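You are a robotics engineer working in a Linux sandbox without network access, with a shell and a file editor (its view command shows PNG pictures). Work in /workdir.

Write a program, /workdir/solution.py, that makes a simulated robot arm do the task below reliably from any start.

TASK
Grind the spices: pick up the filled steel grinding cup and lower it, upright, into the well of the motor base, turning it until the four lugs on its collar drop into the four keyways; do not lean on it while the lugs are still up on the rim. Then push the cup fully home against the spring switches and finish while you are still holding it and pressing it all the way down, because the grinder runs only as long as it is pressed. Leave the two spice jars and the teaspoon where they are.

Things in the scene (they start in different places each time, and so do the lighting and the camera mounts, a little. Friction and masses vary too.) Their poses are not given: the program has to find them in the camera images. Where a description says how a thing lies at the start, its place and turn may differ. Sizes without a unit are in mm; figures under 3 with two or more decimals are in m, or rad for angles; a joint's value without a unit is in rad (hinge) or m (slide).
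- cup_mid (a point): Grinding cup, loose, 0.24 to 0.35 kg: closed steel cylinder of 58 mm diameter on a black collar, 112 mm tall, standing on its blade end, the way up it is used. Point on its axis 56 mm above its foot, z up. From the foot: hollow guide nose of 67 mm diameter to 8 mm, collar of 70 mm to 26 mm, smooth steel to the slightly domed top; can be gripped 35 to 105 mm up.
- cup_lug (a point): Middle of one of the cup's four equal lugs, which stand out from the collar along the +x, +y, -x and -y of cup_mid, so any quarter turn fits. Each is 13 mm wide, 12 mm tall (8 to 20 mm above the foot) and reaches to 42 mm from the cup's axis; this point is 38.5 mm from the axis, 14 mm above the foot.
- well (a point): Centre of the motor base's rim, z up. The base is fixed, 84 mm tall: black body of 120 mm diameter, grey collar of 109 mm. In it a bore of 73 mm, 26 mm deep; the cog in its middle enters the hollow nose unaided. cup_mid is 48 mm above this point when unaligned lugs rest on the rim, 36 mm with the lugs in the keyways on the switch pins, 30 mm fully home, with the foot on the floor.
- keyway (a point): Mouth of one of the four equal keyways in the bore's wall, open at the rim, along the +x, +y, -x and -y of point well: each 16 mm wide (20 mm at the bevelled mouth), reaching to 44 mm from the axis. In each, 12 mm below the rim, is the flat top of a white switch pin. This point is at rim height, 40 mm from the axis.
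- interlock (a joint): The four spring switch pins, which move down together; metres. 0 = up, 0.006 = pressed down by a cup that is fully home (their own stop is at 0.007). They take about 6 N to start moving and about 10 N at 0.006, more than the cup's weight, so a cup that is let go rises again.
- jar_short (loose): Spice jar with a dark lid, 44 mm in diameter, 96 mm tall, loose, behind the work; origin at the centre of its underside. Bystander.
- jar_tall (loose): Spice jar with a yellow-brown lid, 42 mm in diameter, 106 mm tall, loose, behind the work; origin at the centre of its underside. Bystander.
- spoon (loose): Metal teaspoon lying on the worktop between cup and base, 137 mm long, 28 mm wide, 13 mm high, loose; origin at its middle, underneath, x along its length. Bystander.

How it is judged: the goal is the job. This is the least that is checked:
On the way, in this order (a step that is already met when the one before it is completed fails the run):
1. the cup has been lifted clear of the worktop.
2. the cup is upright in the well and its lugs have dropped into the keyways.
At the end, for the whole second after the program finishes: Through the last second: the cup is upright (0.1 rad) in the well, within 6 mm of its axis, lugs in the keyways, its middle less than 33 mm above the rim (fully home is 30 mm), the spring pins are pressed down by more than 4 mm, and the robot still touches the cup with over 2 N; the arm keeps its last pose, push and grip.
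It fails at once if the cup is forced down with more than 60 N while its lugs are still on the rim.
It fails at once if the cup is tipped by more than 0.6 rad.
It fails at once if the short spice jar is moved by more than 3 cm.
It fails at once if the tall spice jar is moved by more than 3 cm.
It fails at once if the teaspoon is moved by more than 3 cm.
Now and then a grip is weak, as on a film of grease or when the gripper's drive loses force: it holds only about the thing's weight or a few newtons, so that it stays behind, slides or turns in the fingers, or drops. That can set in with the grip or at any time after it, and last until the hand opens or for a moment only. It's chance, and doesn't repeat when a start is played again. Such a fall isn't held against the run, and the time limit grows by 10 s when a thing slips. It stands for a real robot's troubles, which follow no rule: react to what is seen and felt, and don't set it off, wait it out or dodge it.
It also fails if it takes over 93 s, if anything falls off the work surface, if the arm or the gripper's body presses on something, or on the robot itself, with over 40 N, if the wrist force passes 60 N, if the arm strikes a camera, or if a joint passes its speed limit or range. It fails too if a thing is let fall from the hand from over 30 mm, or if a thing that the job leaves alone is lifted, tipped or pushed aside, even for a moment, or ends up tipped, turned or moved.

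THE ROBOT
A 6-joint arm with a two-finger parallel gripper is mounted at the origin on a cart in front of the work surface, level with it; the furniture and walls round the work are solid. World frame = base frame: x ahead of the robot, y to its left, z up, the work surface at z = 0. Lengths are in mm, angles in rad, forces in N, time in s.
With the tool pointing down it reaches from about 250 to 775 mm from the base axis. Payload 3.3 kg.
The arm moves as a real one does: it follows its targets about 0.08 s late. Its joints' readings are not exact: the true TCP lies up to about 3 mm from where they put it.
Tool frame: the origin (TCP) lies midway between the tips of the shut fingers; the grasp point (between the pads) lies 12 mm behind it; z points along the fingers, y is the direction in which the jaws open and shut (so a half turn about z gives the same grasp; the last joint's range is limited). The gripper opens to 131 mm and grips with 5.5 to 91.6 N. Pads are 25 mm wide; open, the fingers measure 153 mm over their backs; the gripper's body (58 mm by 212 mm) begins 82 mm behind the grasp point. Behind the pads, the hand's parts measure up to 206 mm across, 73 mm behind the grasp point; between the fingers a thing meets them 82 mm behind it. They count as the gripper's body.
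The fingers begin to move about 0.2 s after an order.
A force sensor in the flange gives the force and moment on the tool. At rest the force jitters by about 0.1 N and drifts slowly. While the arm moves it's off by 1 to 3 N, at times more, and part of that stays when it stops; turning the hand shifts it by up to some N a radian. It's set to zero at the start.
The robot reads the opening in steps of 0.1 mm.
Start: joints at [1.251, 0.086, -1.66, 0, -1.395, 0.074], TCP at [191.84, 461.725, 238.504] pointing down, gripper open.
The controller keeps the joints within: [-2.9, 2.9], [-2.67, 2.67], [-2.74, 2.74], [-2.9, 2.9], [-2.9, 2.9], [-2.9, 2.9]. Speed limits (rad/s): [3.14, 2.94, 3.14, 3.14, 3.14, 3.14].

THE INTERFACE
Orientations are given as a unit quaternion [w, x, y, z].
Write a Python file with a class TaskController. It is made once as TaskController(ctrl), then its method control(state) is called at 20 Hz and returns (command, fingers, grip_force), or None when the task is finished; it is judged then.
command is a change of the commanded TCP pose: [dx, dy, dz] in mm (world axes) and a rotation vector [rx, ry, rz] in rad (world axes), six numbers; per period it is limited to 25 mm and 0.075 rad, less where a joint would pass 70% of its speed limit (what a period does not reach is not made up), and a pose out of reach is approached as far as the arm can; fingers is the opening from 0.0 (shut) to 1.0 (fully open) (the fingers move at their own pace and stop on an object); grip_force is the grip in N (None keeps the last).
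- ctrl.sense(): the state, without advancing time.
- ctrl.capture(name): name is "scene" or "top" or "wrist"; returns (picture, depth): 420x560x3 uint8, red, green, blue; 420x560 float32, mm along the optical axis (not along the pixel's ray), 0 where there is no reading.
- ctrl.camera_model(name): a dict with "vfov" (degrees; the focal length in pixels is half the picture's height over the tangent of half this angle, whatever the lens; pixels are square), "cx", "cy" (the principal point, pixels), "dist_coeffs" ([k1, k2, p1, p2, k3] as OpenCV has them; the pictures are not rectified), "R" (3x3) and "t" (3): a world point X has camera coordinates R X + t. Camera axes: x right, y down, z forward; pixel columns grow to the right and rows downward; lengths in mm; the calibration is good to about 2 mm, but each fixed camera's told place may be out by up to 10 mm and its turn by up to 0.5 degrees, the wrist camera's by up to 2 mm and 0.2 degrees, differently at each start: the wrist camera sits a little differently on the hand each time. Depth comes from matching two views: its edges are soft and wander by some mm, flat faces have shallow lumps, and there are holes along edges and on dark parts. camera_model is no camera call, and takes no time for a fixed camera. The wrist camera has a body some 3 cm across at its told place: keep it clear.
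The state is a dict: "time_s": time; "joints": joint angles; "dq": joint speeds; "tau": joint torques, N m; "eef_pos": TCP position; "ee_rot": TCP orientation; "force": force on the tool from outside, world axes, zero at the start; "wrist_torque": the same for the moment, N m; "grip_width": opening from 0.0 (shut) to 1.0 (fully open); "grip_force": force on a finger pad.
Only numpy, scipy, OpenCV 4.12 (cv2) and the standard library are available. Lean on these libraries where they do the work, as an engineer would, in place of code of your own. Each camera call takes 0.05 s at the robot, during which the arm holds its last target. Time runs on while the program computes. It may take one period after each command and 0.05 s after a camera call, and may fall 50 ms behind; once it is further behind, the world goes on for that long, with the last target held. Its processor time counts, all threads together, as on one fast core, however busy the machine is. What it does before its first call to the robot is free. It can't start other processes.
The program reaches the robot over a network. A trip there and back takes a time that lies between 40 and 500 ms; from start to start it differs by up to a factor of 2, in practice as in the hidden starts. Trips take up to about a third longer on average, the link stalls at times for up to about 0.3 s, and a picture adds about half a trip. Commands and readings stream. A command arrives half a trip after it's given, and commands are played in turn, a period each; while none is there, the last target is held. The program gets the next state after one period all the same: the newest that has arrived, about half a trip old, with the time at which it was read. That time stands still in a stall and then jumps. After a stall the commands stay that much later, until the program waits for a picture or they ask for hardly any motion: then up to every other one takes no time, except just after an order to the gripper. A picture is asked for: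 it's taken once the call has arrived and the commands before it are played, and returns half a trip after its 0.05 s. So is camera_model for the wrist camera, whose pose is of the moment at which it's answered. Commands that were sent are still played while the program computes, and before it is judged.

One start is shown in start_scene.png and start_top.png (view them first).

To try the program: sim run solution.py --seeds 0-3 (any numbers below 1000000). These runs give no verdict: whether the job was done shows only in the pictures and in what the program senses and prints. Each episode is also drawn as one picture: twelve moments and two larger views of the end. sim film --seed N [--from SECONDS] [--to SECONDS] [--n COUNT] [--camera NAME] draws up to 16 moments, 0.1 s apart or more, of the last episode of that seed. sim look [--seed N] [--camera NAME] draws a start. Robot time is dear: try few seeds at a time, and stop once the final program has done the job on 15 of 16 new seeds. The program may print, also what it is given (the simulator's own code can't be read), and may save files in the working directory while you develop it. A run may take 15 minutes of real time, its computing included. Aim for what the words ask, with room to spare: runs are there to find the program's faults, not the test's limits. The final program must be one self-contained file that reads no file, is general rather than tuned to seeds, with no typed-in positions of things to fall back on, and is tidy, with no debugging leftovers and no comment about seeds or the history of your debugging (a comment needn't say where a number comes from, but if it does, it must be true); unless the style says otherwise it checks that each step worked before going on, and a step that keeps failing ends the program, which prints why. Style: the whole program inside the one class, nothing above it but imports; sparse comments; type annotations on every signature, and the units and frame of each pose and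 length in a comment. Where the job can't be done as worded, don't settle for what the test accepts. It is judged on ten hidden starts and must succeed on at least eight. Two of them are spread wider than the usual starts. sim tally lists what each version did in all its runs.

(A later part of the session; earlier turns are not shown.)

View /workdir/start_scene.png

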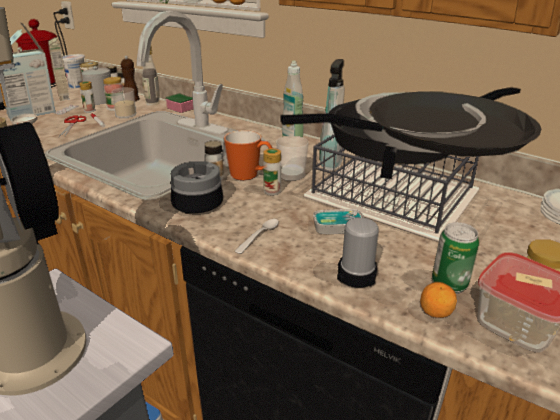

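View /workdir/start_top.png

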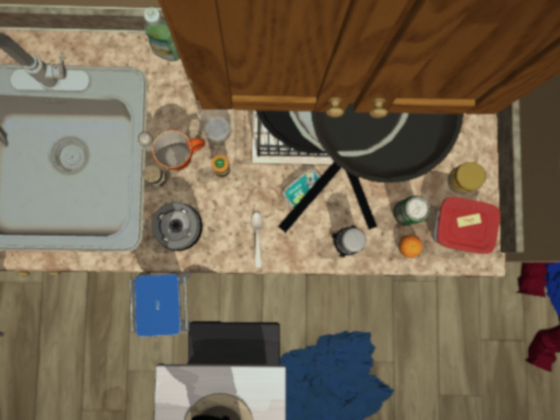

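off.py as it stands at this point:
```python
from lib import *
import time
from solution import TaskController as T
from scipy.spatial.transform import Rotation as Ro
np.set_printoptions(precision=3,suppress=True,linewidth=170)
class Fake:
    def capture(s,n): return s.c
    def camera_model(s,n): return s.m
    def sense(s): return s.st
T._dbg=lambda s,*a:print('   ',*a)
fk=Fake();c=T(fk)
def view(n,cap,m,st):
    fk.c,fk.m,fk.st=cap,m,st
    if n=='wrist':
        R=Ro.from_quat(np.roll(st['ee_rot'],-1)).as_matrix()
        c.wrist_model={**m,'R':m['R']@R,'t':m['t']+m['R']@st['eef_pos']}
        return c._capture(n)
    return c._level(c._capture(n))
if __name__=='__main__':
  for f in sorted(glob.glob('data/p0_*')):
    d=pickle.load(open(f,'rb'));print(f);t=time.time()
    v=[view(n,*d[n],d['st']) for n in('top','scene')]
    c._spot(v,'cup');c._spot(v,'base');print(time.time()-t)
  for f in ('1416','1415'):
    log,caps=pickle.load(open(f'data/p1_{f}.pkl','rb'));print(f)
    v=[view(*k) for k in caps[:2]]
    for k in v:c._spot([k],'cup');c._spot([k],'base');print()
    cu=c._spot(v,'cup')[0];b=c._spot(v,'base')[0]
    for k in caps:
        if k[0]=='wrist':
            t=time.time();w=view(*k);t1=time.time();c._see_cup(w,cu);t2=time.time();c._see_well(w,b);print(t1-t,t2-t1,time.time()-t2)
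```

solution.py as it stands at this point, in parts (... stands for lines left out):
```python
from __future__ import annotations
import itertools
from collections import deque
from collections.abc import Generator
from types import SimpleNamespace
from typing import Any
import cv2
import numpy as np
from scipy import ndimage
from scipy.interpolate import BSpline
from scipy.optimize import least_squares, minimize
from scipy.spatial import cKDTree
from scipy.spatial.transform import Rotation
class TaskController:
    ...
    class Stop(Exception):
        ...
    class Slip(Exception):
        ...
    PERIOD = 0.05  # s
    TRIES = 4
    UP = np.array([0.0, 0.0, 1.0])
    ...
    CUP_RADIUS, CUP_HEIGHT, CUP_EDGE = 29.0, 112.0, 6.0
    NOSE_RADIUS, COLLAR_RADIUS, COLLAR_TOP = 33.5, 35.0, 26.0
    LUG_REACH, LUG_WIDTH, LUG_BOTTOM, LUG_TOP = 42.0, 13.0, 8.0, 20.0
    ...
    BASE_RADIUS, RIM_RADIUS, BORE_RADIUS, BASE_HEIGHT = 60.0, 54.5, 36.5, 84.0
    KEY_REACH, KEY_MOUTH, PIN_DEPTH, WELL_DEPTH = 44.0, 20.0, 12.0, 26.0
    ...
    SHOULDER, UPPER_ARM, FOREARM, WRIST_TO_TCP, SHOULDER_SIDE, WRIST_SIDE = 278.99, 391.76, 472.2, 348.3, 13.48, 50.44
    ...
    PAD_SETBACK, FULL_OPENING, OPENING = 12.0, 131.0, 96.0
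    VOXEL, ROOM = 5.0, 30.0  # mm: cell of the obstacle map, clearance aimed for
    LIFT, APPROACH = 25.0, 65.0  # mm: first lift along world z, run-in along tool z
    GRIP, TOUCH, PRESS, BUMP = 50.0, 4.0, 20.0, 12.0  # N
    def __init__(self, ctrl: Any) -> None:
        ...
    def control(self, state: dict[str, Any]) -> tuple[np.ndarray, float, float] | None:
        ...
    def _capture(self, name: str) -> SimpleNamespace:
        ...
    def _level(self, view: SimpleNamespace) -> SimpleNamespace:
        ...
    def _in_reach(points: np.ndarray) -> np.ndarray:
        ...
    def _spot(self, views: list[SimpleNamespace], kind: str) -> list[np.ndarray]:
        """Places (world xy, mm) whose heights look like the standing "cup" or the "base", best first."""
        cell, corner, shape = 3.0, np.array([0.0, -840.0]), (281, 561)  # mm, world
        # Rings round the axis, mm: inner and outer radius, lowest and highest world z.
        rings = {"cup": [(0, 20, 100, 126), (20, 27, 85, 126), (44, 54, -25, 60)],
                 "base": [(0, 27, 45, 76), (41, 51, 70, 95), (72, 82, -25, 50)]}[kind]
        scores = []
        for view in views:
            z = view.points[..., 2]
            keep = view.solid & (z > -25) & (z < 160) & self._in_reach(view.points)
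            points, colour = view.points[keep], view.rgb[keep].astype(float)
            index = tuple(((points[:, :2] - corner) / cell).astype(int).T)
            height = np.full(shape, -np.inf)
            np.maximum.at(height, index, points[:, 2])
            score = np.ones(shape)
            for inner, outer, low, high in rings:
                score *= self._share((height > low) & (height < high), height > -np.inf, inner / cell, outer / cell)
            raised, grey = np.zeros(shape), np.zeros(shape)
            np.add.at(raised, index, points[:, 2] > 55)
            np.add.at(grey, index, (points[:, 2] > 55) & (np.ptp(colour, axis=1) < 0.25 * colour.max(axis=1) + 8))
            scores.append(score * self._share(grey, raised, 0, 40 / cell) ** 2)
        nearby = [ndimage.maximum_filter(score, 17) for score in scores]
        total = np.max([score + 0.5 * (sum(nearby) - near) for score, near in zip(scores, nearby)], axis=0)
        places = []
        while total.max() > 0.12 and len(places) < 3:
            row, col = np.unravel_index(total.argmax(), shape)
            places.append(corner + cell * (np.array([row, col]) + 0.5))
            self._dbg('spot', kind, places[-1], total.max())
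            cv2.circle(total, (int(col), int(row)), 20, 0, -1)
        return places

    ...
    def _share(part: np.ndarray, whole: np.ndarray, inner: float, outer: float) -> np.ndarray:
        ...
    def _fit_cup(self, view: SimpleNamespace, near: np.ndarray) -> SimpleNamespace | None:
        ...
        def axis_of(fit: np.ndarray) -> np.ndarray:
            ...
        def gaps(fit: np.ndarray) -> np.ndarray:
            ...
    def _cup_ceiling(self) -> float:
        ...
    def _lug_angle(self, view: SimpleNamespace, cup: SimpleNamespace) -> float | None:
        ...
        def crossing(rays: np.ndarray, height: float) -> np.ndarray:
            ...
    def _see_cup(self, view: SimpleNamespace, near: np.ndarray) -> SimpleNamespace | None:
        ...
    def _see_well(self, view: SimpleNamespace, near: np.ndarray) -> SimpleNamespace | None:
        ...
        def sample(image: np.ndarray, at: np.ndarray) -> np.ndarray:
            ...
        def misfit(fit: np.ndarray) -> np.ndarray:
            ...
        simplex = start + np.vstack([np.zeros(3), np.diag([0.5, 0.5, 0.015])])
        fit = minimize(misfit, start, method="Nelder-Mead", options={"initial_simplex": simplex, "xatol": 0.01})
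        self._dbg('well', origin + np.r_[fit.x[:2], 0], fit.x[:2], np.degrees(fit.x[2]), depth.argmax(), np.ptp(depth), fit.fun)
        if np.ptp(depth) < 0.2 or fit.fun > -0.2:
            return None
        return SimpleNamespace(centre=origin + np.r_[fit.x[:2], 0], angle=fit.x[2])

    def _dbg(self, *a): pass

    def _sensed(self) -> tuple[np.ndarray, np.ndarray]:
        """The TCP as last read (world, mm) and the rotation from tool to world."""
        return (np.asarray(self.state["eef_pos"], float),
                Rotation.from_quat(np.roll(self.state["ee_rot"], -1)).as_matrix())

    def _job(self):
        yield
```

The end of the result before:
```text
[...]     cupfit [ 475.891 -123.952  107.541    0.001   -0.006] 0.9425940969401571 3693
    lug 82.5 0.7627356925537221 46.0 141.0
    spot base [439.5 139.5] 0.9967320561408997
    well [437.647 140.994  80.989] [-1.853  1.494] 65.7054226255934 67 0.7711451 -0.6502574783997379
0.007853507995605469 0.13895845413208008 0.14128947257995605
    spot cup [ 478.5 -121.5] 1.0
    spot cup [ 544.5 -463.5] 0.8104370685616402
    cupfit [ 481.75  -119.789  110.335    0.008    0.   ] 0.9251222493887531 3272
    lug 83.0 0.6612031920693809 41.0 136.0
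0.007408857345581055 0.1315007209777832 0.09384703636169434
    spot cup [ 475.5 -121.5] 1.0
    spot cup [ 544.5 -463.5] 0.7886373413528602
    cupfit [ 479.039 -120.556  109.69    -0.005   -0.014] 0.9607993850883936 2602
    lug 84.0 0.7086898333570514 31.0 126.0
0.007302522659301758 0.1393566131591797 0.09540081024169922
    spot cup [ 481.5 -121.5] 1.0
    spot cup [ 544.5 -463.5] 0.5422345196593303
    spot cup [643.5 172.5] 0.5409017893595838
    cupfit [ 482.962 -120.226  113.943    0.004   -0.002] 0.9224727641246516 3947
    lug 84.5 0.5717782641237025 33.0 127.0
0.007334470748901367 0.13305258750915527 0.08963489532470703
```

```bash
cd /workdir; python3 - <<'E'
s=open('solution.py').read()
a=s.index("            raised, grey = np.zeros(shape)");b=s.index("        places = []\n")
s=s[:a]+'''            raised, bright = np.zeros(shape), np.zeros(shape)
            np.add.at(raised, index, points[:, 2] > 35)
            np.add.at(bright, index, (points[:, 2] > 35) & (np.ptp(colour, axis=1) > 0.4 * colour.max(axis=1) + 10))
            colourful += self._share(bright, raised, 0, 40 / cell)
            scores.append(score)
        nearby = [ndimage.maximum_filter(score, 17) for score in scores]
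        total = np.max([score * (1 + sum(nearby) - near) for score, near in zip(scores, nearby)], axis=0)
        total /= 1 + 12 * colourful
'''+s[b:]
s=s.replace("        scores = []\n","        scores, colourful = [], np.zeros(shape)\n")
a=s.index("    def _dbg(self")
s=s[:a]+'''    def _dbg(self, *a): pass

    # ---- Planning ----

    def _map(self, fixed: list[SimpleNamespace], close: list[SimpleNamespace], cup: np.ndarray,
             base: np.ndarray) -> None:
        """Maps the distance (mm) to everything but the cup and the base (both world xy, mm)."""
        def clutter(view: SimpleNamespace) -> np.ndarray:
            points = view.points[view.solid]
            return points[(points[:, 2] > 22) & (points[:, 0] > min(cup[0], base[0]) - 70)]

        self.corner = np.r_[np.minimum(cup, base) - [130, 300], 0]  # mm, world
        shape = ((np.r_[np.maximum(cup, base) + [200, 300], 520] - self.corner) / self.VOXEL).astype(int)
        clouds = [clutter(view)[::2] for view in close]
        tree = cKDTree(np.vstack(clouds)[::4]) if close else None
        for view in fixed:
            clouds.append(clutter(view) if tree is None else self._register(clutter(view), tree))
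        points = np.vstack(clouds)
        work = (np.linalg.norm(points[:, :2] - cup, axis=1) < 55) | (np.linalg.norm(points[:, :2] - base, axis=1) < 78)
        cells = np.round((points[~work | (points[:, 2] > 135)] - self.corner) / self.VOXEL).astype(int)
        filled = np.zeros(shape, np.float32)
        filled[tuple(cells[np.all((cells >= 0) & (cells < shape), axis=1)].T)] = 1
        empty = (filled == 0) | (ndimage.uniform_filter(filled, 3) < 3.5 / 27)
        self.to_clutter = ndimage.distance_transform_edt(empty, self.VOXEL).astype(np.float32)
        worktop = np.arange(shape[2], dtype=np.float32) * self.VOXEL
        self.to_fixed = np.minimum(np.minimum(self.to_clutter, worktop),
                                   self._to_cylinder(base, self.BASE_RADIUS, self.BASE_HEIGHT))
        self._mark_cup(cup)

        top = fixed[0]
        rays = top.rays[top.solid & (top.points[..., 2] < -40)][::5]
        self.drops = cKDTree(top.eye[:2] - rays[:, :2] * top.eye[2] / rays[:, 2:])  # mm, world xy with no worktop

    def _mark_cup(self, place: np.ndarray) -> None:
        """Enters the standing cup (world xy, mm) in the map used with an empty hand."""
        self.to_all = np.minimum(self.to_fixed, self._to_cylinder(place, self.CUP_RADIUS, self.CUP_HEIGHT))

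    def _to_cylinder(self, place: np.ndarray, radius: float, height: float) -> np.ndarray:
        """Each map cell's distance to a cylinder standing at a place (world xy); all mm."""
        x, y, z = (grid * self.VOXEL + start
                   for grid, start in zip(np.indices(self.to_clutter.shape, sparse=True), self.corner))
        across, up = (np.hypot(x - place[0], y - place[1]) - radius).astype(np.float32), (z - height).astype(np.float32)
        return np.hypot(np.maximum(across, 0), np.maximum(up, 0)) + np.minimum(np.maximum(across, up), 0)

    @staticmethod
    def _register(points: np.ndarray, tree: cKDTree) -> np.ndarray:
        """Shifts a fixed camera's points (world, mm) sideways onto the wrist camera's."""
        sample = points[::max(1, len(points) // 6000)]
        sample = sample[np.isfinite(tree.query(sample, distance_upper_bound=20)[0])]
        sample = sample[::max(1, len(sample) // 400)]
        if len(sample) < 50:
            return points
        shift = np.zeros(3)
        for step in (8.0, 2.5):
            trials = shift + step * np.array(list(itertools.product(range(-2, 3), range(-2, 3), [0])))
            gaps = tree.query(sample + trials[:, None], distance_upper_bound=10)[0]
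            shift = trials[np.minimum(gaps, 10).mean(axis=1).argmin()]
        return points + shift

    @staticmethod
    def _axes(poses: np.ndarray) -> np.ndarray:
        """The rotations from tool to world of poses."""
        ch, sh, cl, sl = np.cos(poses[..., 3]), np.sin(poses[..., 3]), np.cos(poses[..., 4]), np.sin(poses[..., 4])
        return np.stack([ch * cl, sh, ch * sl, sh * cl, -ch, sh * sl, sl, 0 * sl, -cl], -1).reshape(*sl.shape, 3, 3)

    def _joints(self, poses: np.ndarray) -> tuple[np.ndarray, np.ndarray]:
        """Elbow-up joint angles for poses, and how far (about rad) each is from limits and singularities."""
        tool = self._axes(poses)
        wrist = poses[..., :3] - (self.WRIST_TO_TCP - self.PAD_SETBACK) * tool[..., 2]
        hinge = np.zeros_like(wrist)
        for _ in range(6):
            before = hinge
            x, y, z = np.moveaxis(wrist + self.WRIST_SIDE * hinge - self.SHOULDER * self.UP, -1, 0)
            out = np.sqrt(np.maximum(x * x + y * y - self.SHOULDER_SIDE ** 2, 1))
            swing = np.arctan2(y, x) - np.arctan2(self.SHOULDER_SIDE, out)
            cosine = (out * out + z * z - self.UPPER_ARM ** 2 - self.FOREARM ** 2) / (2 * self.UPPER_ARM * self.FOREARM)
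            elbow = np.arccos(np.clip(cosine, -1, 1))
            pitch = np.arctan2(out, z) + np.arctan2(np.sin(elbow), self.FOREARM / self.UPPER_ARM + np.cos(elbow))
            forearm = np.stack([np.sin(pitch) * np.cos(swing), np.sin(pitch) * np.sin(swing), np.cos(pitch)], -1)
            hinge = np.cross(forearm, tool[..., 2])
            hinge /= np.linalg.norm(hinge, axis=-1, keepdims=True) + 1e-9
        side = np.stack([-np.sin(swing), np.cos(swing), 0 * swing], -1)
        roll = np.arctan2(np.sum(hinge * np.cross(forearm, side), -1), np.sum(hinge * side, -1))
        bend = np.arccos(np.clip(np.sum(forearm * tool[..., 2], -1), -1, 1))
        spin = np.arctan2(-np.sum(hinge * tool[..., 0], -1), -np.sum(hinge * tool[..., 1], -1))
        slack = np.min([2.7 - elbow, elbow - 0.3, bend - 0.25, 2.0 - bend, 1.9 - np.abs(roll), 2.8 - np.abs(spin),
                        (out - 150) / 300, 0.5 - 10 * np.linalg.norm(hinge - before, axis=-1)], axis=0)
        return np.stack([swing, pitch - elbow, -elbow, roll, -bend, spin], -1), slack

    def _hand_balls(self) -> np.ndarray:
        """The hand as balls [x, y, z, radius] (hand frame, mm)."""
        opening = self.OPENING if self.grip_height is None else 2 * self.CUP_RADIUS
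        faces, ends, width, length = (-29, 29), (-78, -194), np.linspace(-106, 106, 13), np.linspace(-96, -176, 5)
        groups = [(faces, width, ends, [0]),
                  (faces, (-106, 106), length, [0]),
                  ((-10, 10), (-106, 106), ends, [0]),
                  ([0], np.linspace(-77, 77, 6), (-103, -134, -165), [30]),
                  ([0], (-opening / 2 - 3, opening / 2 + 3), np.linspace(0, -64, 5), [13]),
                  ([0], [0], (-210, -245, -280), [33]),
                  ([0], [0], [self.PAD_SETBACK - self.WRIST_TO_TCP], [90])]
        return np.array([ball for group in groups for ball in itertools.product(*group)] + [(*self.eye, 25)])

    def _clearance(self, poses: np.ndarray, field: np.ndarray, grip_height: float | None) -> np.ndarray:
        """The room (mm) round the hand at poses, and round a cup gripped that far (mm) above its foot."""
        balls = self._hand_balls().astype(np.float32)
        offsets, radii = self._axes(poses).astype(np.float32) @ balls[:, :3].T, balls[:, 3]
        if grip_height is not None:
            rings = ((self.NOSE_RADIUS, 0), (self.LUG_REACH, self.LUG_BOTTOM), (25, self.CUP_HEIGHT))
            cup = np.float32([(radius * np.cos(turn), radius * np.sin(turn), height - grip_height, 0)
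                              for radius, height in rings for turn in np.arange(10) * np.pi / 5]
                             + [(0, 0, height - grip_height, 30) for height in (30, 56, 82)])
            offsets = np.concatenate([offsets, np.broadcast_to(cup[:, :3].T, (*offsets.shape[:-1], len(cup)))], -1)
            radii = np.r_[radii, cup[:, 3]]
        origins = (poses[..., :3, None] - self.corner[:, None] + self.VOXEL / 2).astype(np.float32)
        cells = np.moveaxis(((origins + offsets) / self.VOXEL).astype(np.intp), -2, 0)
        return (field.ravel()[np.ravel_multi_index(tuple(cells), field.shape, mode="clip")] - radii).min(axis=-1)

    def _room(self, poses: np.ndarray) -> np.ndarray:
        """The room (mm) for travelling through poses with what the hand holds now."""
        return self._clearance(poses, self.to_all if self.grip_height is None else self.to_fixed, self.grip_height)

    def _viewpoint(self, target: np.ndarray, heading: float, lean: float, distance: float) -> np.ndarray:
        """A clear pose near the wished heading, lean and distance (mm) that aims the camera at a world point (mm)."""
        changes = np.array(list(itertools.product(np.linspace(-1.2, 1.2, 17), np.linspace(-0.3, 0.3, 7),
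                                                  np.linspace(-20, 100, 7))))
        poses = np.c_[np.zeros((len(changes), 3)), changes[:, :2] + [heading, lean]]
        sight = self.eye + (distance + changes[:, 2:]) * self.wrist_model["R"][2]  # mm, hand frame
        poses[:, :3] = target - np.einsum("nij,nj->ni", self._axes(poses), sight)
        cost = (np.abs(changes) @ [2, 5, 0.02] + 0.5 * np.maximum(self.ROOM - self._room(poses), 0)
                + 300 * np.maximum(0.12 - self._joints(poses)[1], 0))
        return poses[cost.argmin()]

    def _backed_off(self, poses: np.ndarray) -> np.ndarray:
        """The poses from which the fingers run in to these."""
        backed = poses.copy()
        backed[..., :3] -= self.APPROACH * self._axes(poses)[..., 2]
        return backed

    def _plan_grip(self, cup: SimpleNamespace) -> SimpleNamespace:
        """The roomiest `lean`, grip `height` (mm above the foot) and `pick` and `place` headings that fit the lugs."""
        count, step = 61, np.pi / 48
        picks = (np.arange(count) - count // 2) * step
        turn = (self.well.angle - cup.angle) % (np.pi / 2)
        places = picks + turn % step
        fits = np.abs(np.sin(2 * (places - picks[:, None] - turn))) < 1e-6
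        rise = np.r_[self.UP, 0, 0]
        plans = []
        for lean, height in itertools.product((0.45, 0.6, 0.72, 0.82), (62.0, 74.0, 86.0)):
            pick = np.c_[np.tile(cup.foot + height * self.UP, (count, 1)), picks, np.full(count, lean)]
            place = np.c_[np.tile(self.well.centre + height * self.UP, (count, 1)), places, np.full(count, lean)]
            merits, rooms = [], []
            for poses, held in (([self._backed_off(pick), pick, pick + self.LIFT * rise], None),
                                ([place + 10 * rise, place - 8 * rise, place - self.WELL_DEPTH * rise], None)):
                room = self._clearance(np.array(poses), self.to_clutter, held).min(axis=0)
                slack = self._joints(np.array(poses))[1].min(axis=0)
                merits.append(-np.maximum(self.ROOM + 5 - room, 0) ** 2 / 15 - 400 * np.maximum(0.13 - slack, 0)
                              - 3 * poses[0][:, 3] ** 2)
                rooms.append(room)
            merit = np.where(fits, merits[0][:, None] + merits[1] - np.abs(places - picks[:, None]), -np.inf)
            i, j = np.unravel_index(merit.argmax(), merit.shape)
            plans.append(SimpleNamespace(merit=merit[i, j] - 12 * lean ** 2 - abs(height - 74) / 8, lean=lean,
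                                         height=height, pick=picks[i], place=places[j], rooms=(rooms[0][i], rooms[1][j])))
        self._dbg('plan', plans[np.argmax([plan.merit for plan in plans])])
        return plans[np.argmax([plan.merit for plan in plans])]

    def _plan_path(self, goal: np.ndarray) -> np.ndarray:
        """Poses along a spline from the present pose to the goal, bent clear by cross-entropy search."""
        knots = np.r_[0, 0, np.linspace(0, 1, 5), 1, 1]
        coarse, fine = (BSpline.design_matrix(np.linspace(0, 1, n), knots, 2).toarray() for n in (36, 160))
        line = self.pose + np.outer([0, 0.125, 0.375, 0.625, 0.875, 1], goal - self.pose)
        holding = self.grip_height is not None
        least = min(self._room(line[[0, -1]]).min(), self.ROOM - 5)
        if self._room(fine @ line).min() >= least - 1 and self._joints(fine @ line)[1].min() > 0.08:
            return fine @ line

        def cost(controls: np.ndarray) -> np.ndarray:
            paths = coarse @ controls
            room, (joints, slack) = self._room(paths), self._joints(paths)
            total = (np.linalg.norm(np.diff(paths, axis=1) / [250, 250, 250, 1, 1], axis=2).sum(axis=1)
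                     + 0.3 * np.abs(np.diff(joints, axis=1)).max(axis=2).sum(axis=1)
                     + (np.maximum(self.ROOM - room, 0) ** 2).mean(axis=1) / 25
                     + 0.5 * np.maximum(least - room.min(axis=1), 0) + 100 * np.maximum(0.08 - slack.min(axis=1), 0))
            if holding:
                to_edge = self.drops.query(paths[:, ::3, :2], distance_upper_bound=50)[0]
                total += 0.05 * np.maximum(50 - to_edge, 0).mean(axis=1)
            return total

        best = line
        for _ in range(3):
            mean, spread = best, np.outer([0, 1, 1, 1, 1, 0], [45, 45, 50, 0.25, 0 if holding else 0.12])
            for _ in range(14):
                trials = mean + spread * self.rng.standard_normal((56, *line.shape))
                trials[0], trials[1] = best, mean
                elite = trials[np.argsort(cost(trials))[:8]]
                spread = 0.5 * spread + 0.5 * np.sqrt(np.mean((elite - mean) ** 2, axis=0))
                best, mean = elite[0], elite.mean(axis=0)
            path = fine @ best
            self._dbg('path', least, self._room(path).min(), self._joints(path)[1].min(), path[::40].round(1).tolist())
            if self._room(path).min() >= min(least - self.VOXEL, 10) and self._joints(path)[1].min() > 0:
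                return path
        raise self.Stop("there is no clear way for the arm")

    # ---- Motion ----

    def _sensed(self) -> tuple[np.ndarray, np.ndarray]:
        """The TCP as last read (world, mm) and the rotation from tool to world."""
        return (np.asarray(self.state["eef_pos"], float),
                Rotation.from_quat(np.roll(self.state["ee_rot"], -1)).as_matrix())

    def _grasp_point(self) -> np.ndarray:
        """The grasp point as last read (world, mm)."""
        tcp, tool = self._sensed()
        return tcp - self.PAD_SETBACK * tool[:, 2]

    def _force(self) -> np.ndarray:
        """The force on the tool since it was last zeroed (world axes, N)."""
        return np.mean(self.forces, axis=0) - self.zero

    def _has_cup(self) -> bool:
        return abs(self.state["grip_width"] * self.FULL_OPENING - 2 * self.CUP_RADIUS) < 5

    def _command(self, pose: np.ndarray) -> np.ndarray:
        """The command that takes the arm's target to a pose."""
        tool = self._axes(pose)
        tcp = pose[:3] + self.PAD_SETBACK * tool[:, 2]
        command = np.r_[tcp - self.target[0], Rotation.from_matrix(tool @ self.target[1].T).as_rotvec()]
        self.pose, self.target = pose, (tcp, tool)
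        return command

    def _wait(self, seconds: float) -> Generator[np.ndarray, None, None]:
        for _ in range(round(seconds / self.PERIOD)):
            yield np.zeros(6)

    def _look(self) -> Generator[np.ndarray, None, SimpleNamespace]:
        """A wrist picture once the arm is at rest."""
        yield from self._wait(0.3)
        view = self._capture("wrist")
        if np.abs(self.state["dq"]).max() > 0.02:
            view = self._capture("wrist")
        yield from self._wait(self.forces.maxlen * self.PERIOD)
        return view

    def _rezero(self) -> None:
        """With the arm at rest and free: zeroes the force and drops what the target has drifted."""
        self.zero, self.target = np.mean(self.forces, axis=0), self._sensed()

    def _follow(self, path: np.ndarray, speed: float | np.ndarray, guard: bool) -> Generator[np.ndarray, None, None]:
        """Moves through poses at up to `speed` (mm/s); with `guard`, stops on a bump or the loss of the cup."""
        change = np.diff(path, axis=0)
        sweep = np.linalg.norm(change[:, :3], axis=1) + 120 * np.linalg.norm(change[:, 3:], axis=1)  # mm
        times = np.max([sweep / speed, np.linalg.norm(change[:, 3:], axis=1) / 1.0,
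                        np.abs(np.diff(self._joints(path)[0], axis=0)).max(axis=1) / 1.4], axis=0)
        times = np.r_[0, np.cumsum(times + 1e-6)]
        ramp = 3 if np.max(speed) < 50 else 8
        index = np.interp(np.arange(1 - ramp, times[-1] / self.PERIOD + ramp) * self.PERIOD, times, range(len(path)))
        index = np.convolve(index, np.ones(ramp) / ramp, "valid")
        poses = np.column_stack([np.interp(index, range(len(path)), column) for column in path.T])
        for done, pose in enumerate(poses):
            if guard and self.grip_height is not None and not self._has_cup():
                yield from self._brake(poses[max(done - 1, 0):])
                raise self.Slip("the cup fell out of the fingers")
            if guard and np.linalg.norm(self._force()) > self.BUMP:
                for earlier in poses[:done][::-1][:round(2 * self.delay / self.PERIOD)]:
                    yield self._command(earlier)
                raise (self.Stop if self.grip_height is None else self.Slip)("something was in the way")
            yield self._command(pose)

    def _brake(self, ahead: np.ndarray) -> Generator[np.ndarray, None, None]:
        """Slows to a stop over the first of the poses ahead."""
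        for index in (0.8, 1.4, 1.8, 2.0):
            yield self._command(np.array([np.interp(index, range(len(ahead)), column) for column in ahead.T]))

    def _travel(self, goal: np.ndarray) -> Generator[np.ndarray, None, None]:
        """Goes round obstacles to a pose, slowly where it is tight."""
        path = self._plan_path(goal)
        fastest = 330 if self.grip_height is None else 180  # mm/s
        yield from self._follow(path, np.clip(11 * self._room(path[1:]), 20, fastest), True)

    def _slide(self, goal: np.ndarray, speed: float, guard: bool = False) -> Generator[np.ndarray, None, None]:
        """Goes straight to a pose at `speed` (mm/s)."""
        yield from self._follow(np.linspace(self.pose, goal, 12), speed, guard)

    def _moved(self, shift: np.ndarray, turn: float = 0.0) -> np.ndarray:
        """The present pose, shifted (world, mm) and turned about world z."""
        return self.pose + np.r_[shift, turn, 0]

    def _open(self, opening: float) -> Generator[np.ndarray, None, None]:
        """Opens the fingers to `opening` (mm)."""
        self.fingers = opening / self.FULL_OPENING
        for command in self._wait(4):
            yield command
            if self.state["grip_width"] > self.fingers - 0.03:
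                return
        raise self.Stop("the fingers do not open")

    def _close(self) -> Generator[np.ndarray, None, None]:
        self.fingers = 0.0
        firm = 0
        for command in self._wait(2 + self.delay):
            yield command
            firm = firm + 1 if self._has_cup() else 0
            if firm >= 6:
                return
        raise self.Slip("the fingers did not close on the cup")

    def _lower(self, level: float, limit: float, lead: float) -> Generator[np.ndarray, None, bool]:
        """Sinks the grasp point to `level` (world z, mm), giving way sideways; True if `limit` (N) stops it first.

        The target never runs more than `lead` (mm) ahead of the readings, which bounds the force of a contact.
        """
        speed = lead / self.delay
        for _ in self._wait(3 + 3 * abs(self.pose[2] - level) / speed):
            force, height = self._force(), self._grasp_point()[2]
            if force[2] > limit:
                return True
            if height < level + 0.3:
                break
            sideways = np.linalg.norm(force[:2])
            give = force[:2] / max(sideways, 1e-6) * np.clip((sideways - 2) * 0.04, 0, 0.6) / self.delay  # mm/s
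            sink = np.clip(self.pose[2] - max(level, height - lead - force[2] / 10), 0, speed * self.PERIOD)
            yield self._command(self._moved(np.r_[give * self.PERIOD, -sink]))
        return False

    # ---- The job ----

    def _job(self) -> Generator[np.ndarray, None, None]:
        self._start()
        cup = yield from self._survey()
        for _ in range(self.TRIES):
            try:
                yield from self._fetch(cup)
                break
            except self.Slip as reason:
                print(f"Fetching the cup again: {reason}.")
                cup = yield from self._recover()
        else:
            raise self.Stop("the cup keeps slipping on the way to the base")
        yield from self._insert()
        yield from self._press()
        print("The cup is held fully home.")

    def _start(self) -> None:
        """Notes the start pose, the wrist camera's place on the hand and the delay (s) from command to reading."""
        asked = self.ctrl.sense()["time_s"]
        model = self.ctrl.camera_model("wrist")
        self.fixed = [self._level(self._capture(name)) for name in ("top", "scene")]
        self.delay = 0.25 + (self.state["time_s"] - asked) / 4
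        self._rezero()
        tcp, tool = self.target
        self.pose = np.r_[self._grasp_point(), np.arctan2(tool[0, 1], -tool[1, 1]), np.arcsin(tool[2, 0])]
        self.wrist_model = {**model, "R": model["R"] @ tool, "t": model["R"] @ tcp + model["t"]}  # mm, tool frame
        self.eye = -self.wrist_model["R"].T @ self.wrist_model["t"] + [0, 0, self.PAD_SETBACK]  # mm, hand frame

    def _survey(self) -> Generator[np.ndarray, None, SimpleNamespace]:
        """Finds the cup and the well from afar, confirms them with the wrist camera and maps what is round them."""
        places = {kind: self._spot(self.fixed, kind) for kind in ("cup", "base")}
        found, views, mapped = {}, [], False
        for kind, see in (("cup", self._see_cup), ("base", self._see_well)):
            while found.get(kind) is None:
                if not all(places.values()):
                    raise self.Stop(f"the {'base' if places['cup'] else 'cup'} was not found")
                if not mapped:
                    self._map(self.fixed, views, places["cup"][0], places["base"][0])
                for heading, distance in ((0.0, 340), (-0.4, 300)):
                    yield from self._travel(self._viewpoint(np.r_[places[kind][0], 60], heading, 0.6, distance))
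                    views.append((yield from self._look()))
                    self._rezero()
                    found[kind] = see(views[-1], places[kind][0])
                    if mapped := found[kind] is not None:
                        break
                else:
                    places[kind].pop(0)
        self.well = found["base"]
        self._map(self.fixed, views, found["cup"].top[:2], self.well.centre[:2])
        return found["cup"]

    def _fetch(self, cup: SimpleNamespace) -> Generator[np.ndarray, None, None]:
        """Picks the cup up and brings it over the well with its lugs over the keyways."""
        plan = self._plan_grip(cup)
        # Each is measured from close to the pose that works on it, so that the arm's and camera's errors cancel.
        yield from self._travel(self._viewpoint(self.well.centre, plan.place, plan.lean, 260))
        view = yield from self._look()
        self._rezero()
        self.well = self._see_well(view, self.well.centre[:2]) or self.well
        yield from self._travel(self._viewpoint(cup.foot + 45 * self.UP, plan.pick, max(plan.lean, 0.6), 290))
        view = yield from self._look()
        self._rezero()
        cup = self._see_cup(view, cup.top[:2]) or cup

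        mismatch = np.angle(np.exp(4j * (plan.place - plan.pick - self.well.angle + cup.angle))) / 4
        self.pick = np.r_[cup.foot + plan.height * cup.axis, plan.pick + mismatch, plan.lean]
        yield from self._travel(self._backed_off(self.pick))
        yield from self._slide(self.pick, 80, True)
        yield from self._close()
        self.grip_height = plan.height
        yield from self._slide(self._moved(self.LIFT * self.UP), 60)
        cup = yield from self._held_cup()
        self._rezero()
        if abs(self.grip_height - plan.height) > 6 or cup.tip > 0.08:
            raise self.Slip("the cup did not come up with the hand")

        hovers = np.array([np.r_[self.well.centre + (self.grip_height + gap) * self.UP, plan.place, plan.lean]
                           for gap in (20, 14, 9, 5)])
        yield from self._travel(hovers[self._room(hovers).argmax()])
        cup = yield from self._held_cup()
        self._rezero()
        if abs(self.grip_height - plan.height) > 12 or cup.tip > 0.08:
            raise self.Slip("the cup moved in the fingers")
        yield from self._slide(self._moved(self.well.centre + (3 + self.CUP_HEIGHT) * self.UP - cup.top), 30)

    def _held_cup(self) -> Generator[np.ndarray, None, SimpleNamespace]:
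        """Looks at the cup between the fingers and updates the grip height."""
        view = yield from self._look()
        cup = self._fit_cup(view, self.pose[:2])
        if cup is None or not self._has_cup():
            raise self.Slip("the cup is not between the fingers")
        self.grip_height = self._grasp_point()[2] - cup.foot[2]
        self._dbg('held', cup.top - self._grasp_point(), self.grip_height, cup.tip, 'foot', cup.foot - self.well.centre)
        return cup

    def _recover(self):
        raise self.Stop("todo")
        yield

    def _insert(self):
        rim = self.well.centre[2] + self.grip_height
        self._dbg('insert', self.pose, rim)
        self.trace = True
        blocked = yield from self._lower(rim - 16, self.TOUCH, 1.5)
        self._dbg('blocked', blocked, self.pose[2] - rim)
        cup = yield from self._held_cup()
        if cup.foot[2] > self.well.centre[2] - 13:
            raise self.Stop("blocked")

    def _press(self):
        rim = self.well.centre[2] + self.grip_height
        blocked = yield from self._lower(rim - 30, self.PRESS, 1.0)
        cup = yield from self._held_cup()
        yield from self._wait(1.0)
'''
open('solution.py','w').write(s)
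E
cat > devtail.py <<'E'


import pickle, os, time
np.set_printoptions(precision=3,suppress=True,linewidth=200,legacy='1.25')
_Base=TaskController
class TaskController(_Base):
    trace=False
    def __init__(s,ctrl):
        outer=s; s.caps=[]; s.log=[]; s.txt=[]
        class Wrap:
            def sense(w): return ctrl.sense()
            def camera_model(w,n):
                m=ctrl.camera_model(n); outer.caps.append(('model',n,m,ctrl.sense())); return m
            def capture(w,n):
                c=ctrl.capture(n); outer.caps.append(('pic',n,c,ctrl.sense())); return c
        super().__init__(Wrap())
    def _dbg(s,*a):
        line=' '.join(str(x) for x in (f"[{s.state['time_s']:.1f}]",)+a); s.txt.append(line)
        if a[0] not in QUIET: print(line)
    def control(s,st):
        try: r=super().control(st)
        except Exception:
            import traceback; print(traceback.format_exc()); r=None
        s.log.append((st,s.pose.copy(),s.zero.copy(),s.fingers,s.grip_height))
        if r is None:
            f=f'/workdir/data/r_{int(time.time())%100000}_{os.getpid()}.pkl'
            pickle.dump((s.log,s.caps,s.txt,getattr(s,'well',None)),open(f,'wb')); print(f,'delay',round(s.delay,2))
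        return r
QUIET=('spot',)
E
cat solution.py devtail.py > dev.py; sim run dev.py --seeds 0,2
```

```text
seed 0: stopped at 4.48 s: the arm or the gripper's body pressed on something with over 40 N (arm upper on fridge_c0) (4.48 s, 0.61 s of it while the program computed)
  peaks (forces smoothed over 0.04 s; joint_speed as a share of its limit): {'wrist_N': 5.22, 'joint_speed': 0.22}
seed 2: stopped at 14.07 s: the arm or the gripper's body pressed on something with over 40 N (arm wrist2 on stub_left_c0) (14.07 s, 1.37 s of it while the program computed)
  peaks (forces smoothed over 0.04 s; joint_speed as a share of its limit): {'wrist_N': 4.15, 'joint_speed': 0.47}
  printed:
    [1.5] path 25.0 24.416573 0.45685958119180003 [[191.7, 461.5, 250.1, 1.2, -0.0], [296.5, 217.5, 236.1, 0.8, 0.1], [361.6, -9.4, 215.8, 0.6, 0.2], [405.5, -204.0, 200.5, 0.4, 0.3]]
    [7.2] cupfit [ 531.133 -460.751  112.196    0.002   -0.007] 0.8584422967595224 3518
    [7.2] lug 48.00000000000001 0.012105179382273162 70.0 127.0
    [9.5] well [ 427.973 -274.522   82.517] [-2.527 -3.022] 52.90631919003908 52 0.46854496 -0.6230992785168408
    [9.5] plan namespace(merit=-18.335168397601294, lean=0.6, height=86.0, pick=1.2435470920459597, place=-0.24161781072897348, rooms=(25.405727, 33.91165))
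    [11.6] well [ 427.483 -276.026   82.502] [-3.017  1.474] 52.77810505501674 53 0.614771 -0.6337095058768665
    [11.6] path 25.0 32.0 0.2208586377500703 [[373.2, -267.8, 144.4, -0.2, 0.6], [420.3, -344.4, 168.5, 0.1, 0.5], [454.4, -406.7, 171.2, 0.4, 0.6], [476.7, -458.1, 161.3, 0.7, 0.6]]
seed 0 drawn, picture: /workdir/pics/film_8_0.png
seed 2 drawn, picture: /workdir/pics/film_8_2.png
2 run
```

View /workdir/pics/film_8_0.png

View /workdir/pics/film_8_2.png

```bash
cd /workdir; cat > o2.py <<'E'
from off import *
for f in ('data/p0_3_992.pkl','data/p0_0_993.pkl','data/p0_1_995.pkl','data/p0_2_994.pkl'):
    d=pickle.load(open(f,'rb'));print(f,-d['top'][1]['R'].T@d['top'][1]['t'])
    class F2:
        def capture(s,n): return d[n][0]
        def camera_model(s,n): return d[n][1]
        def sense(s): return d['st']
    c=T(F2());c.state=d['st'];c.forces.append(np.zeros(3));c._start()
    cu=c._spot(c.fixed,'cup');b=c._spot(c.fixed,'base')
    for p in cu[:2]:
        for v in c.fixed:
            k=v.solid&(np.linalg.norm(v.points[...,:2]-p,axis=2)<45)&(v.points[...,2]>35)&(v.points[...,2]<130);col=v.rgb[k].astype(float)
            print(p,np.percentile(np.ptp(col,axis=1)/col.max(1),[25,50,75,90]),np.median(col.max(1)))
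    c._map(c.fixed,[],cu[0],b[0]);g=c._viewpoint(np.r_[cu[0],60],0,.6,340);p=c._plan_path(g)
    print(np.c_[p,c._joints(p)[0]][::20])
log,caps=pickle.load(open('data/p1_1416.pkl','rb'))
q=np.array([s['joints'] for s in log]);print(q[q[:,1]<-.3][::6])
E
python3 o2.py
```

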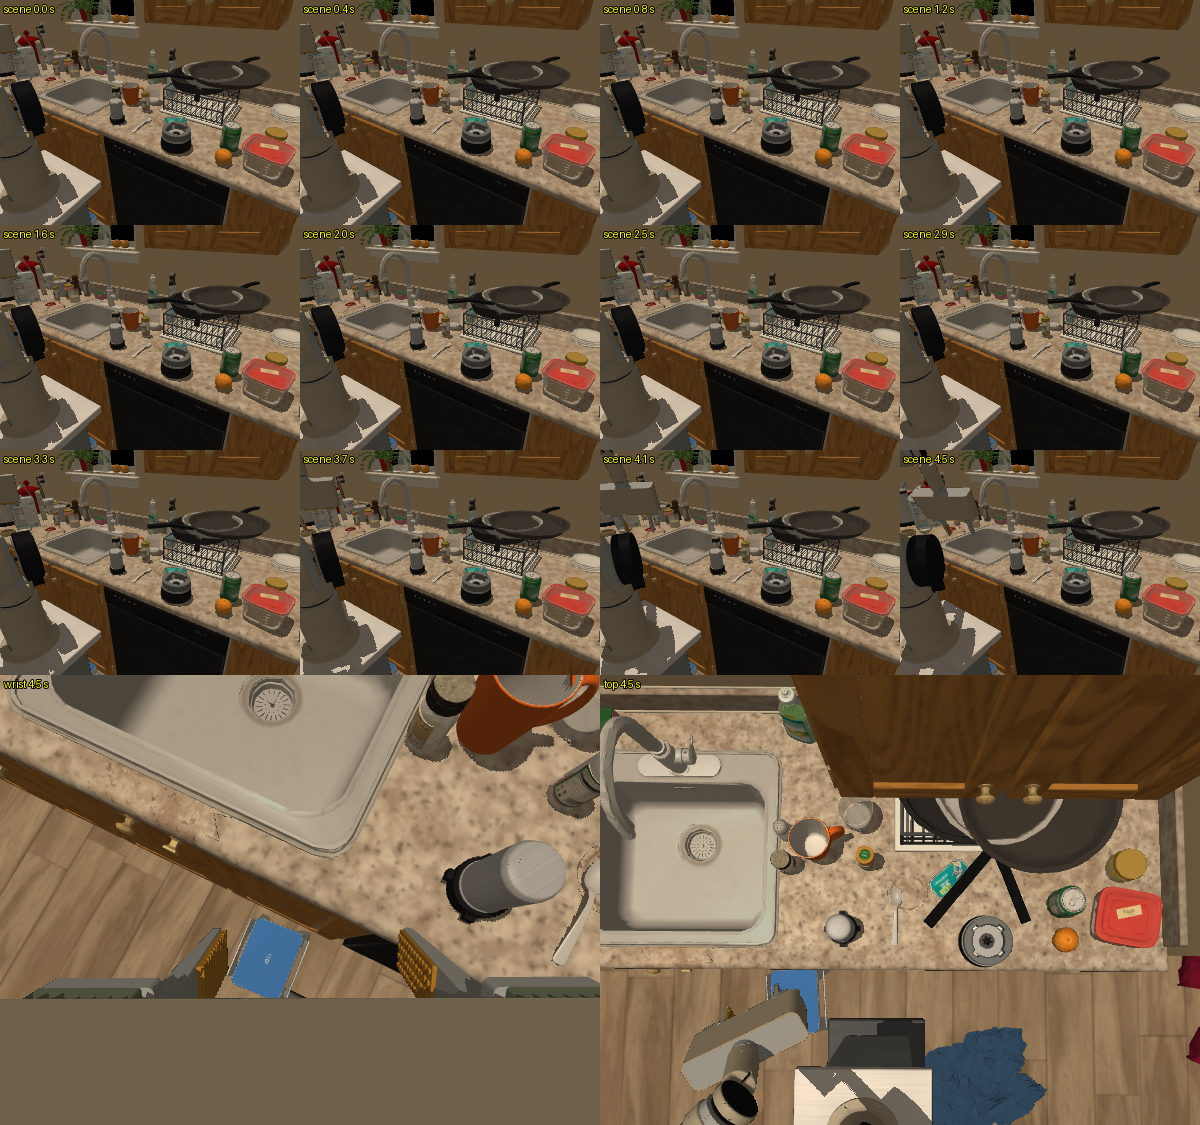

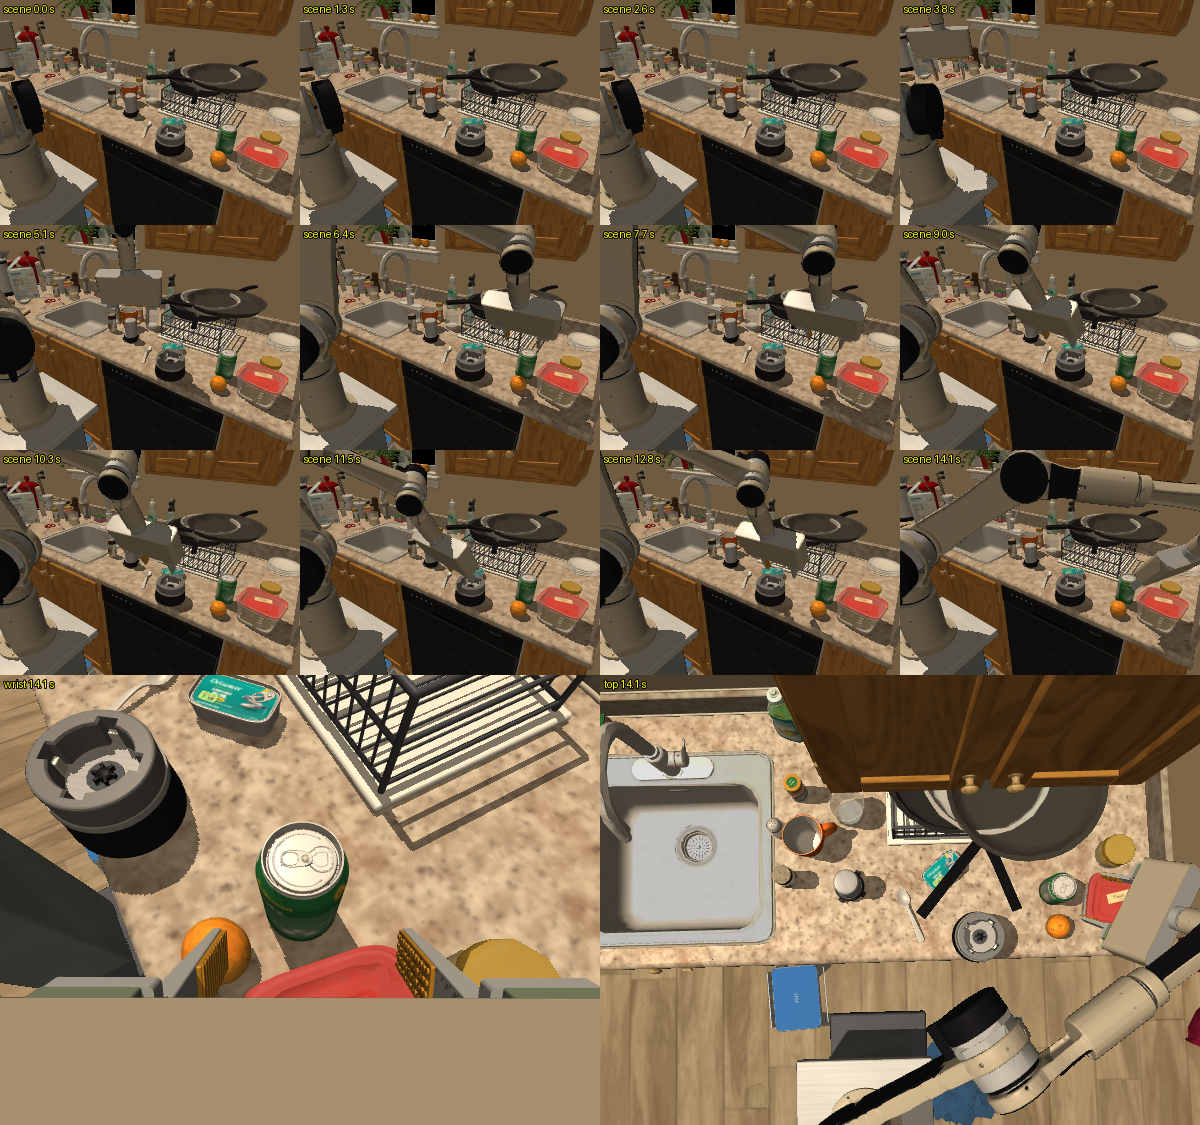

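```text
data/p0_3_992.pkl [ 429.125  -79.463 1389.957]
    spot cup [ 538.5 -454.5] 1.7791371412245522
    spot cup [481.5  58.5] 1.6768803840966529
    spot base [ 445.5 -280.5] 1.9290780425071754
    spot base [745.5  22.5] 0.175029006544589
[ 538.5 -454.5] [0.104 0.117 0.203 0.292] 154.0
[ 538.5 -454.5] [0.141 0.271 0.38  0.448] 98.0
[481.5  58.5] [0.056 0.059 0.067 0.086] 197.0
[481.5  58.5] [0.104 0.113 0.123 0.13 ] 107.0
[[ 191.744  461.538  250.087    1.177   -0.001    1.251    0.086   -1.661    0.      -1.395    0.074]
 [ 224.958  345.489  243.393    1.029    0.075    1.087   -0.204   -1.954   -0.004   -1.317    0.059]
 [ 258.171  229.44   236.698    0.881    0.15     0.826   -0.463   -2.161    0.009   -1.294   -0.057]
 [ 291.385  113.391  230.004    0.733    0.226    0.413   -0.627   -2.271    0.073   -1.283   -0.333]
 [ 324.599   -2.658  223.309    0.585    0.301   -0.089   -0.607   -2.276    0.197   -1.24    -0.717]
 [ 357.813 -118.707  216.615    0.437    0.377   -0.494   -0.429   -2.192    0.327   -1.167   -1.028]
 [ 391.027 -234.755  209.92     0.289    0.453   -0.749   -0.196   -2.047    0.439   -1.091   -1.204]
 [ 424.24  -350.804  203.226    0.141    0.528   -0.905    0.037   -1.863    0.535   -1.026   -1.277]]
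data/p0_0_993.pkl [ 423.954  -88.644 1382.297]
    spot cup [ 457.5 -313.5] 1.9894737005233711
    spot cup [ 559.5 -448.5] 1.1676759086858712
    spot cup [ 499.5 -457.5] 0.2023558228613779
    spot base [451.5  91.5] 1.4469021722455206
    spot base [751.5  37.5] 0.15455112939530194
[ 457.5 -313.5] [0.116 0.12  0.125 0.132] 168.0
[ 457.5 -313.5] [0.153 0.161 0.167 0.172] 100.0
[ 559.5 -448.5] [0.152 0.161 0.173 0.221] 202.5
[ 559.5 -448.5] [0.204 0.213 0.222 0.236] 213.0
[[ 191.739  461.532  250.071    1.177   -0.001    1.251    0.087   -1.661    0.      -1.395    0.074]
 [ 214.765  363.219  243.376    1.029    0.075    1.131   -0.178   -1.932   -0.008   -1.313    0.103]
 [ 237.79   264.906  236.681    0.881    0.15     0.954   -0.432   -2.144   -0.011   -1.281    0.075]
 [ 260.816  166.594  229.986    0.733    0.226    0.674   -0.655   -2.292    0.014   -1.279   -0.062]
 [ 283.842   68.281  223.291    0.585    0.301    0.249   -0.776   -2.366    0.103   -1.268   -0.352]
 [ 306.867  -30.032  216.596    0.437    0.377   -0.232   -0.733   -2.365    0.246   -1.219   -0.72 ]
 [ 329.893 -128.344  209.901    0.289    0.453   -0.602   -0.567   -2.305    0.384   -1.137   -1.007]
 [ 352.919 -226.657  203.206    0.141    0.528   -0.836   -0.36    -2.206    0.506   -1.039   -1.18 ]]
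data/p0_1_995.pkl [ 413.733  -98.081 1415.635]
    spot cup [562.5  31.5] 1.871478390276495
    spot cup [ 553.5 -454.5] 1.6195475139556201
    spot base [ 424.5 -274.5] 1.9270381725420842
    spot base [754.5  25.5] 0.26282788850816063
[562.5  31.5] [0.094 0.098 0.104 0.119] 189.0
[562.5  31.5] [0.113 0.12  0.126 0.132] 101.5
[ 553.5 -454.5] [0.117 0.128 0.218 0.307] 162.5
[ 553.5 -454.5] [0.132 0.144 0.153 0.165] 221.0
[[191.725 461.535 250.075   1.177  -0.001   1.251   0.087  -1.661   0.     -1.395   0.074]
 [227.96  406.62  243.38    1.029   0.075   1.145  -0.061  -1.827  -0.009  -1.301   0.119]
 [264.194 351.705 236.684   0.881   0.15    1.027  -0.192  -1.967  -0.023  -1.219   0.153]
 [300.429 296.789 229.989   0.733   0.226   0.896  -0.304  -2.082  -0.04   -1.141   0.176]
 [336.663 241.874 223.294   0.585   0.301   0.753  -0.392  -2.175  -0.057  -1.062   0.188]
 [372.898 186.959 216.599   0.437   0.377   0.602  -0.448  -2.246  -0.074  -0.973   0.196]
 [409.133 132.043 209.904   0.289   0.453   0.455  -0.469  -2.299  -0.095  -0.867   0.211]
 [445.367  77.128 203.208   0.141   0.528   0.32   -0.453  -2.334  -0.133  -0.744   0.253]]
data/p0_2_994.pkl [ 428.518  -98.259 1409.708]
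    spot cup [ 517.5 -268.5] 1.980392158031464
    spot cup [ 559.5 -448.5] 1.3060567260505556
    spot cup [ 499.5 -454.5] 0.13345900607050495
    spot base [439.5  73.5] 1.63137131285144
    spot base [757.5  22.5] 0.21878189349127375
[ 517.5 -268.5] [0.065 0.069 0.075 0.08 ] 189.0
[ 517.5 -268.5] [0.1   0.109 0.115 0.125] 79.0
[ 559.5 -448.5] [0.077 0.087 0.164 0.256] 175.5
[ 559.5 -448.5] [0.125 0.129 0.133 0.142] 203.0
[[ 191.734  461.538  250.069    1.177   -0.001    1.251    0.087   -1.661    0.      -1.395    0.074]
 [ 222.308  368.886  243.375    1.029    0.075    1.12    -0.154   -1.912   -0.007   -1.31     0.092]
 [ 252.883  276.235  236.68     0.881    0.15     0.936   -0.377   -2.106   -0.009   -1.262    0.057]
 [ 283.457  183.583  229.986    0.733    0.226    0.67    -0.56    -2.242    0.015   -1.234   -0.066]
 [ 314.031   90.931  223.291    0.585    0.301    0.312   -0.658   -2.314    0.086   -1.196   -0.293]
 [ 344.605   -1.721  216.597    0.437    0.377   -0.077   -0.633   -2.322    0.202   -1.129   -0.571]
 [ 375.18   -94.373  209.902    0.289    0.453   -0.4     -0.509   -2.278    0.328   -1.038   -0.809]
 [ 405.754 -187.025  203.208    0.141    0.528   -0.624   -0.339   -2.197    0.448   -0.936   -0.97 ]]
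[[ 0.463 -0.331 -2.265 -0.24  -0.854  0.589]
 [ 0.5   -0.395 -2.357 -0.34  -0.76   0.698]
 [ 0.5   -0.395 -2.357 -0.342 -0.76   0.703]
 [ 0.567 -0.375 -2.361 -0.479 -0.777  0.963]
 [ 0.705 -0.308 -2.336 -0.654 -1.014  1.49 ]
 [ 0.471 -0.502 -2.364 -0.369 -0.99   0.857]
 [ 0.219 -0.547 -2.317 -0.113 -1.059  0.309]
 [ 0.145 -0.538 -2.291 -0.051 -1.09   0.166]
 [ 0.144 -0.538 -2.291 -0.051 -1.09   0.164]
 [ 0.055 -0.554 -2.298 -0.022 -1.08   0.063]
 [-0.184 -0.574 -2.311  0.075 -1.043 -0.209]
 [-0.469 -0.533 -2.292  0.223 -1.009 -0.551]
 [-0.701 -0.437 -2.238  0.362 -0.996 -0.841]
 [-0.784 -0.386 -2.207  0.417 -0.99  -0.953]
 [-0.784 -0.386 -2.207  0.417 -0.99  -0.953]
 [-0.852 -0.358 -2.254  0.575 -0.894 -1.155]]
```

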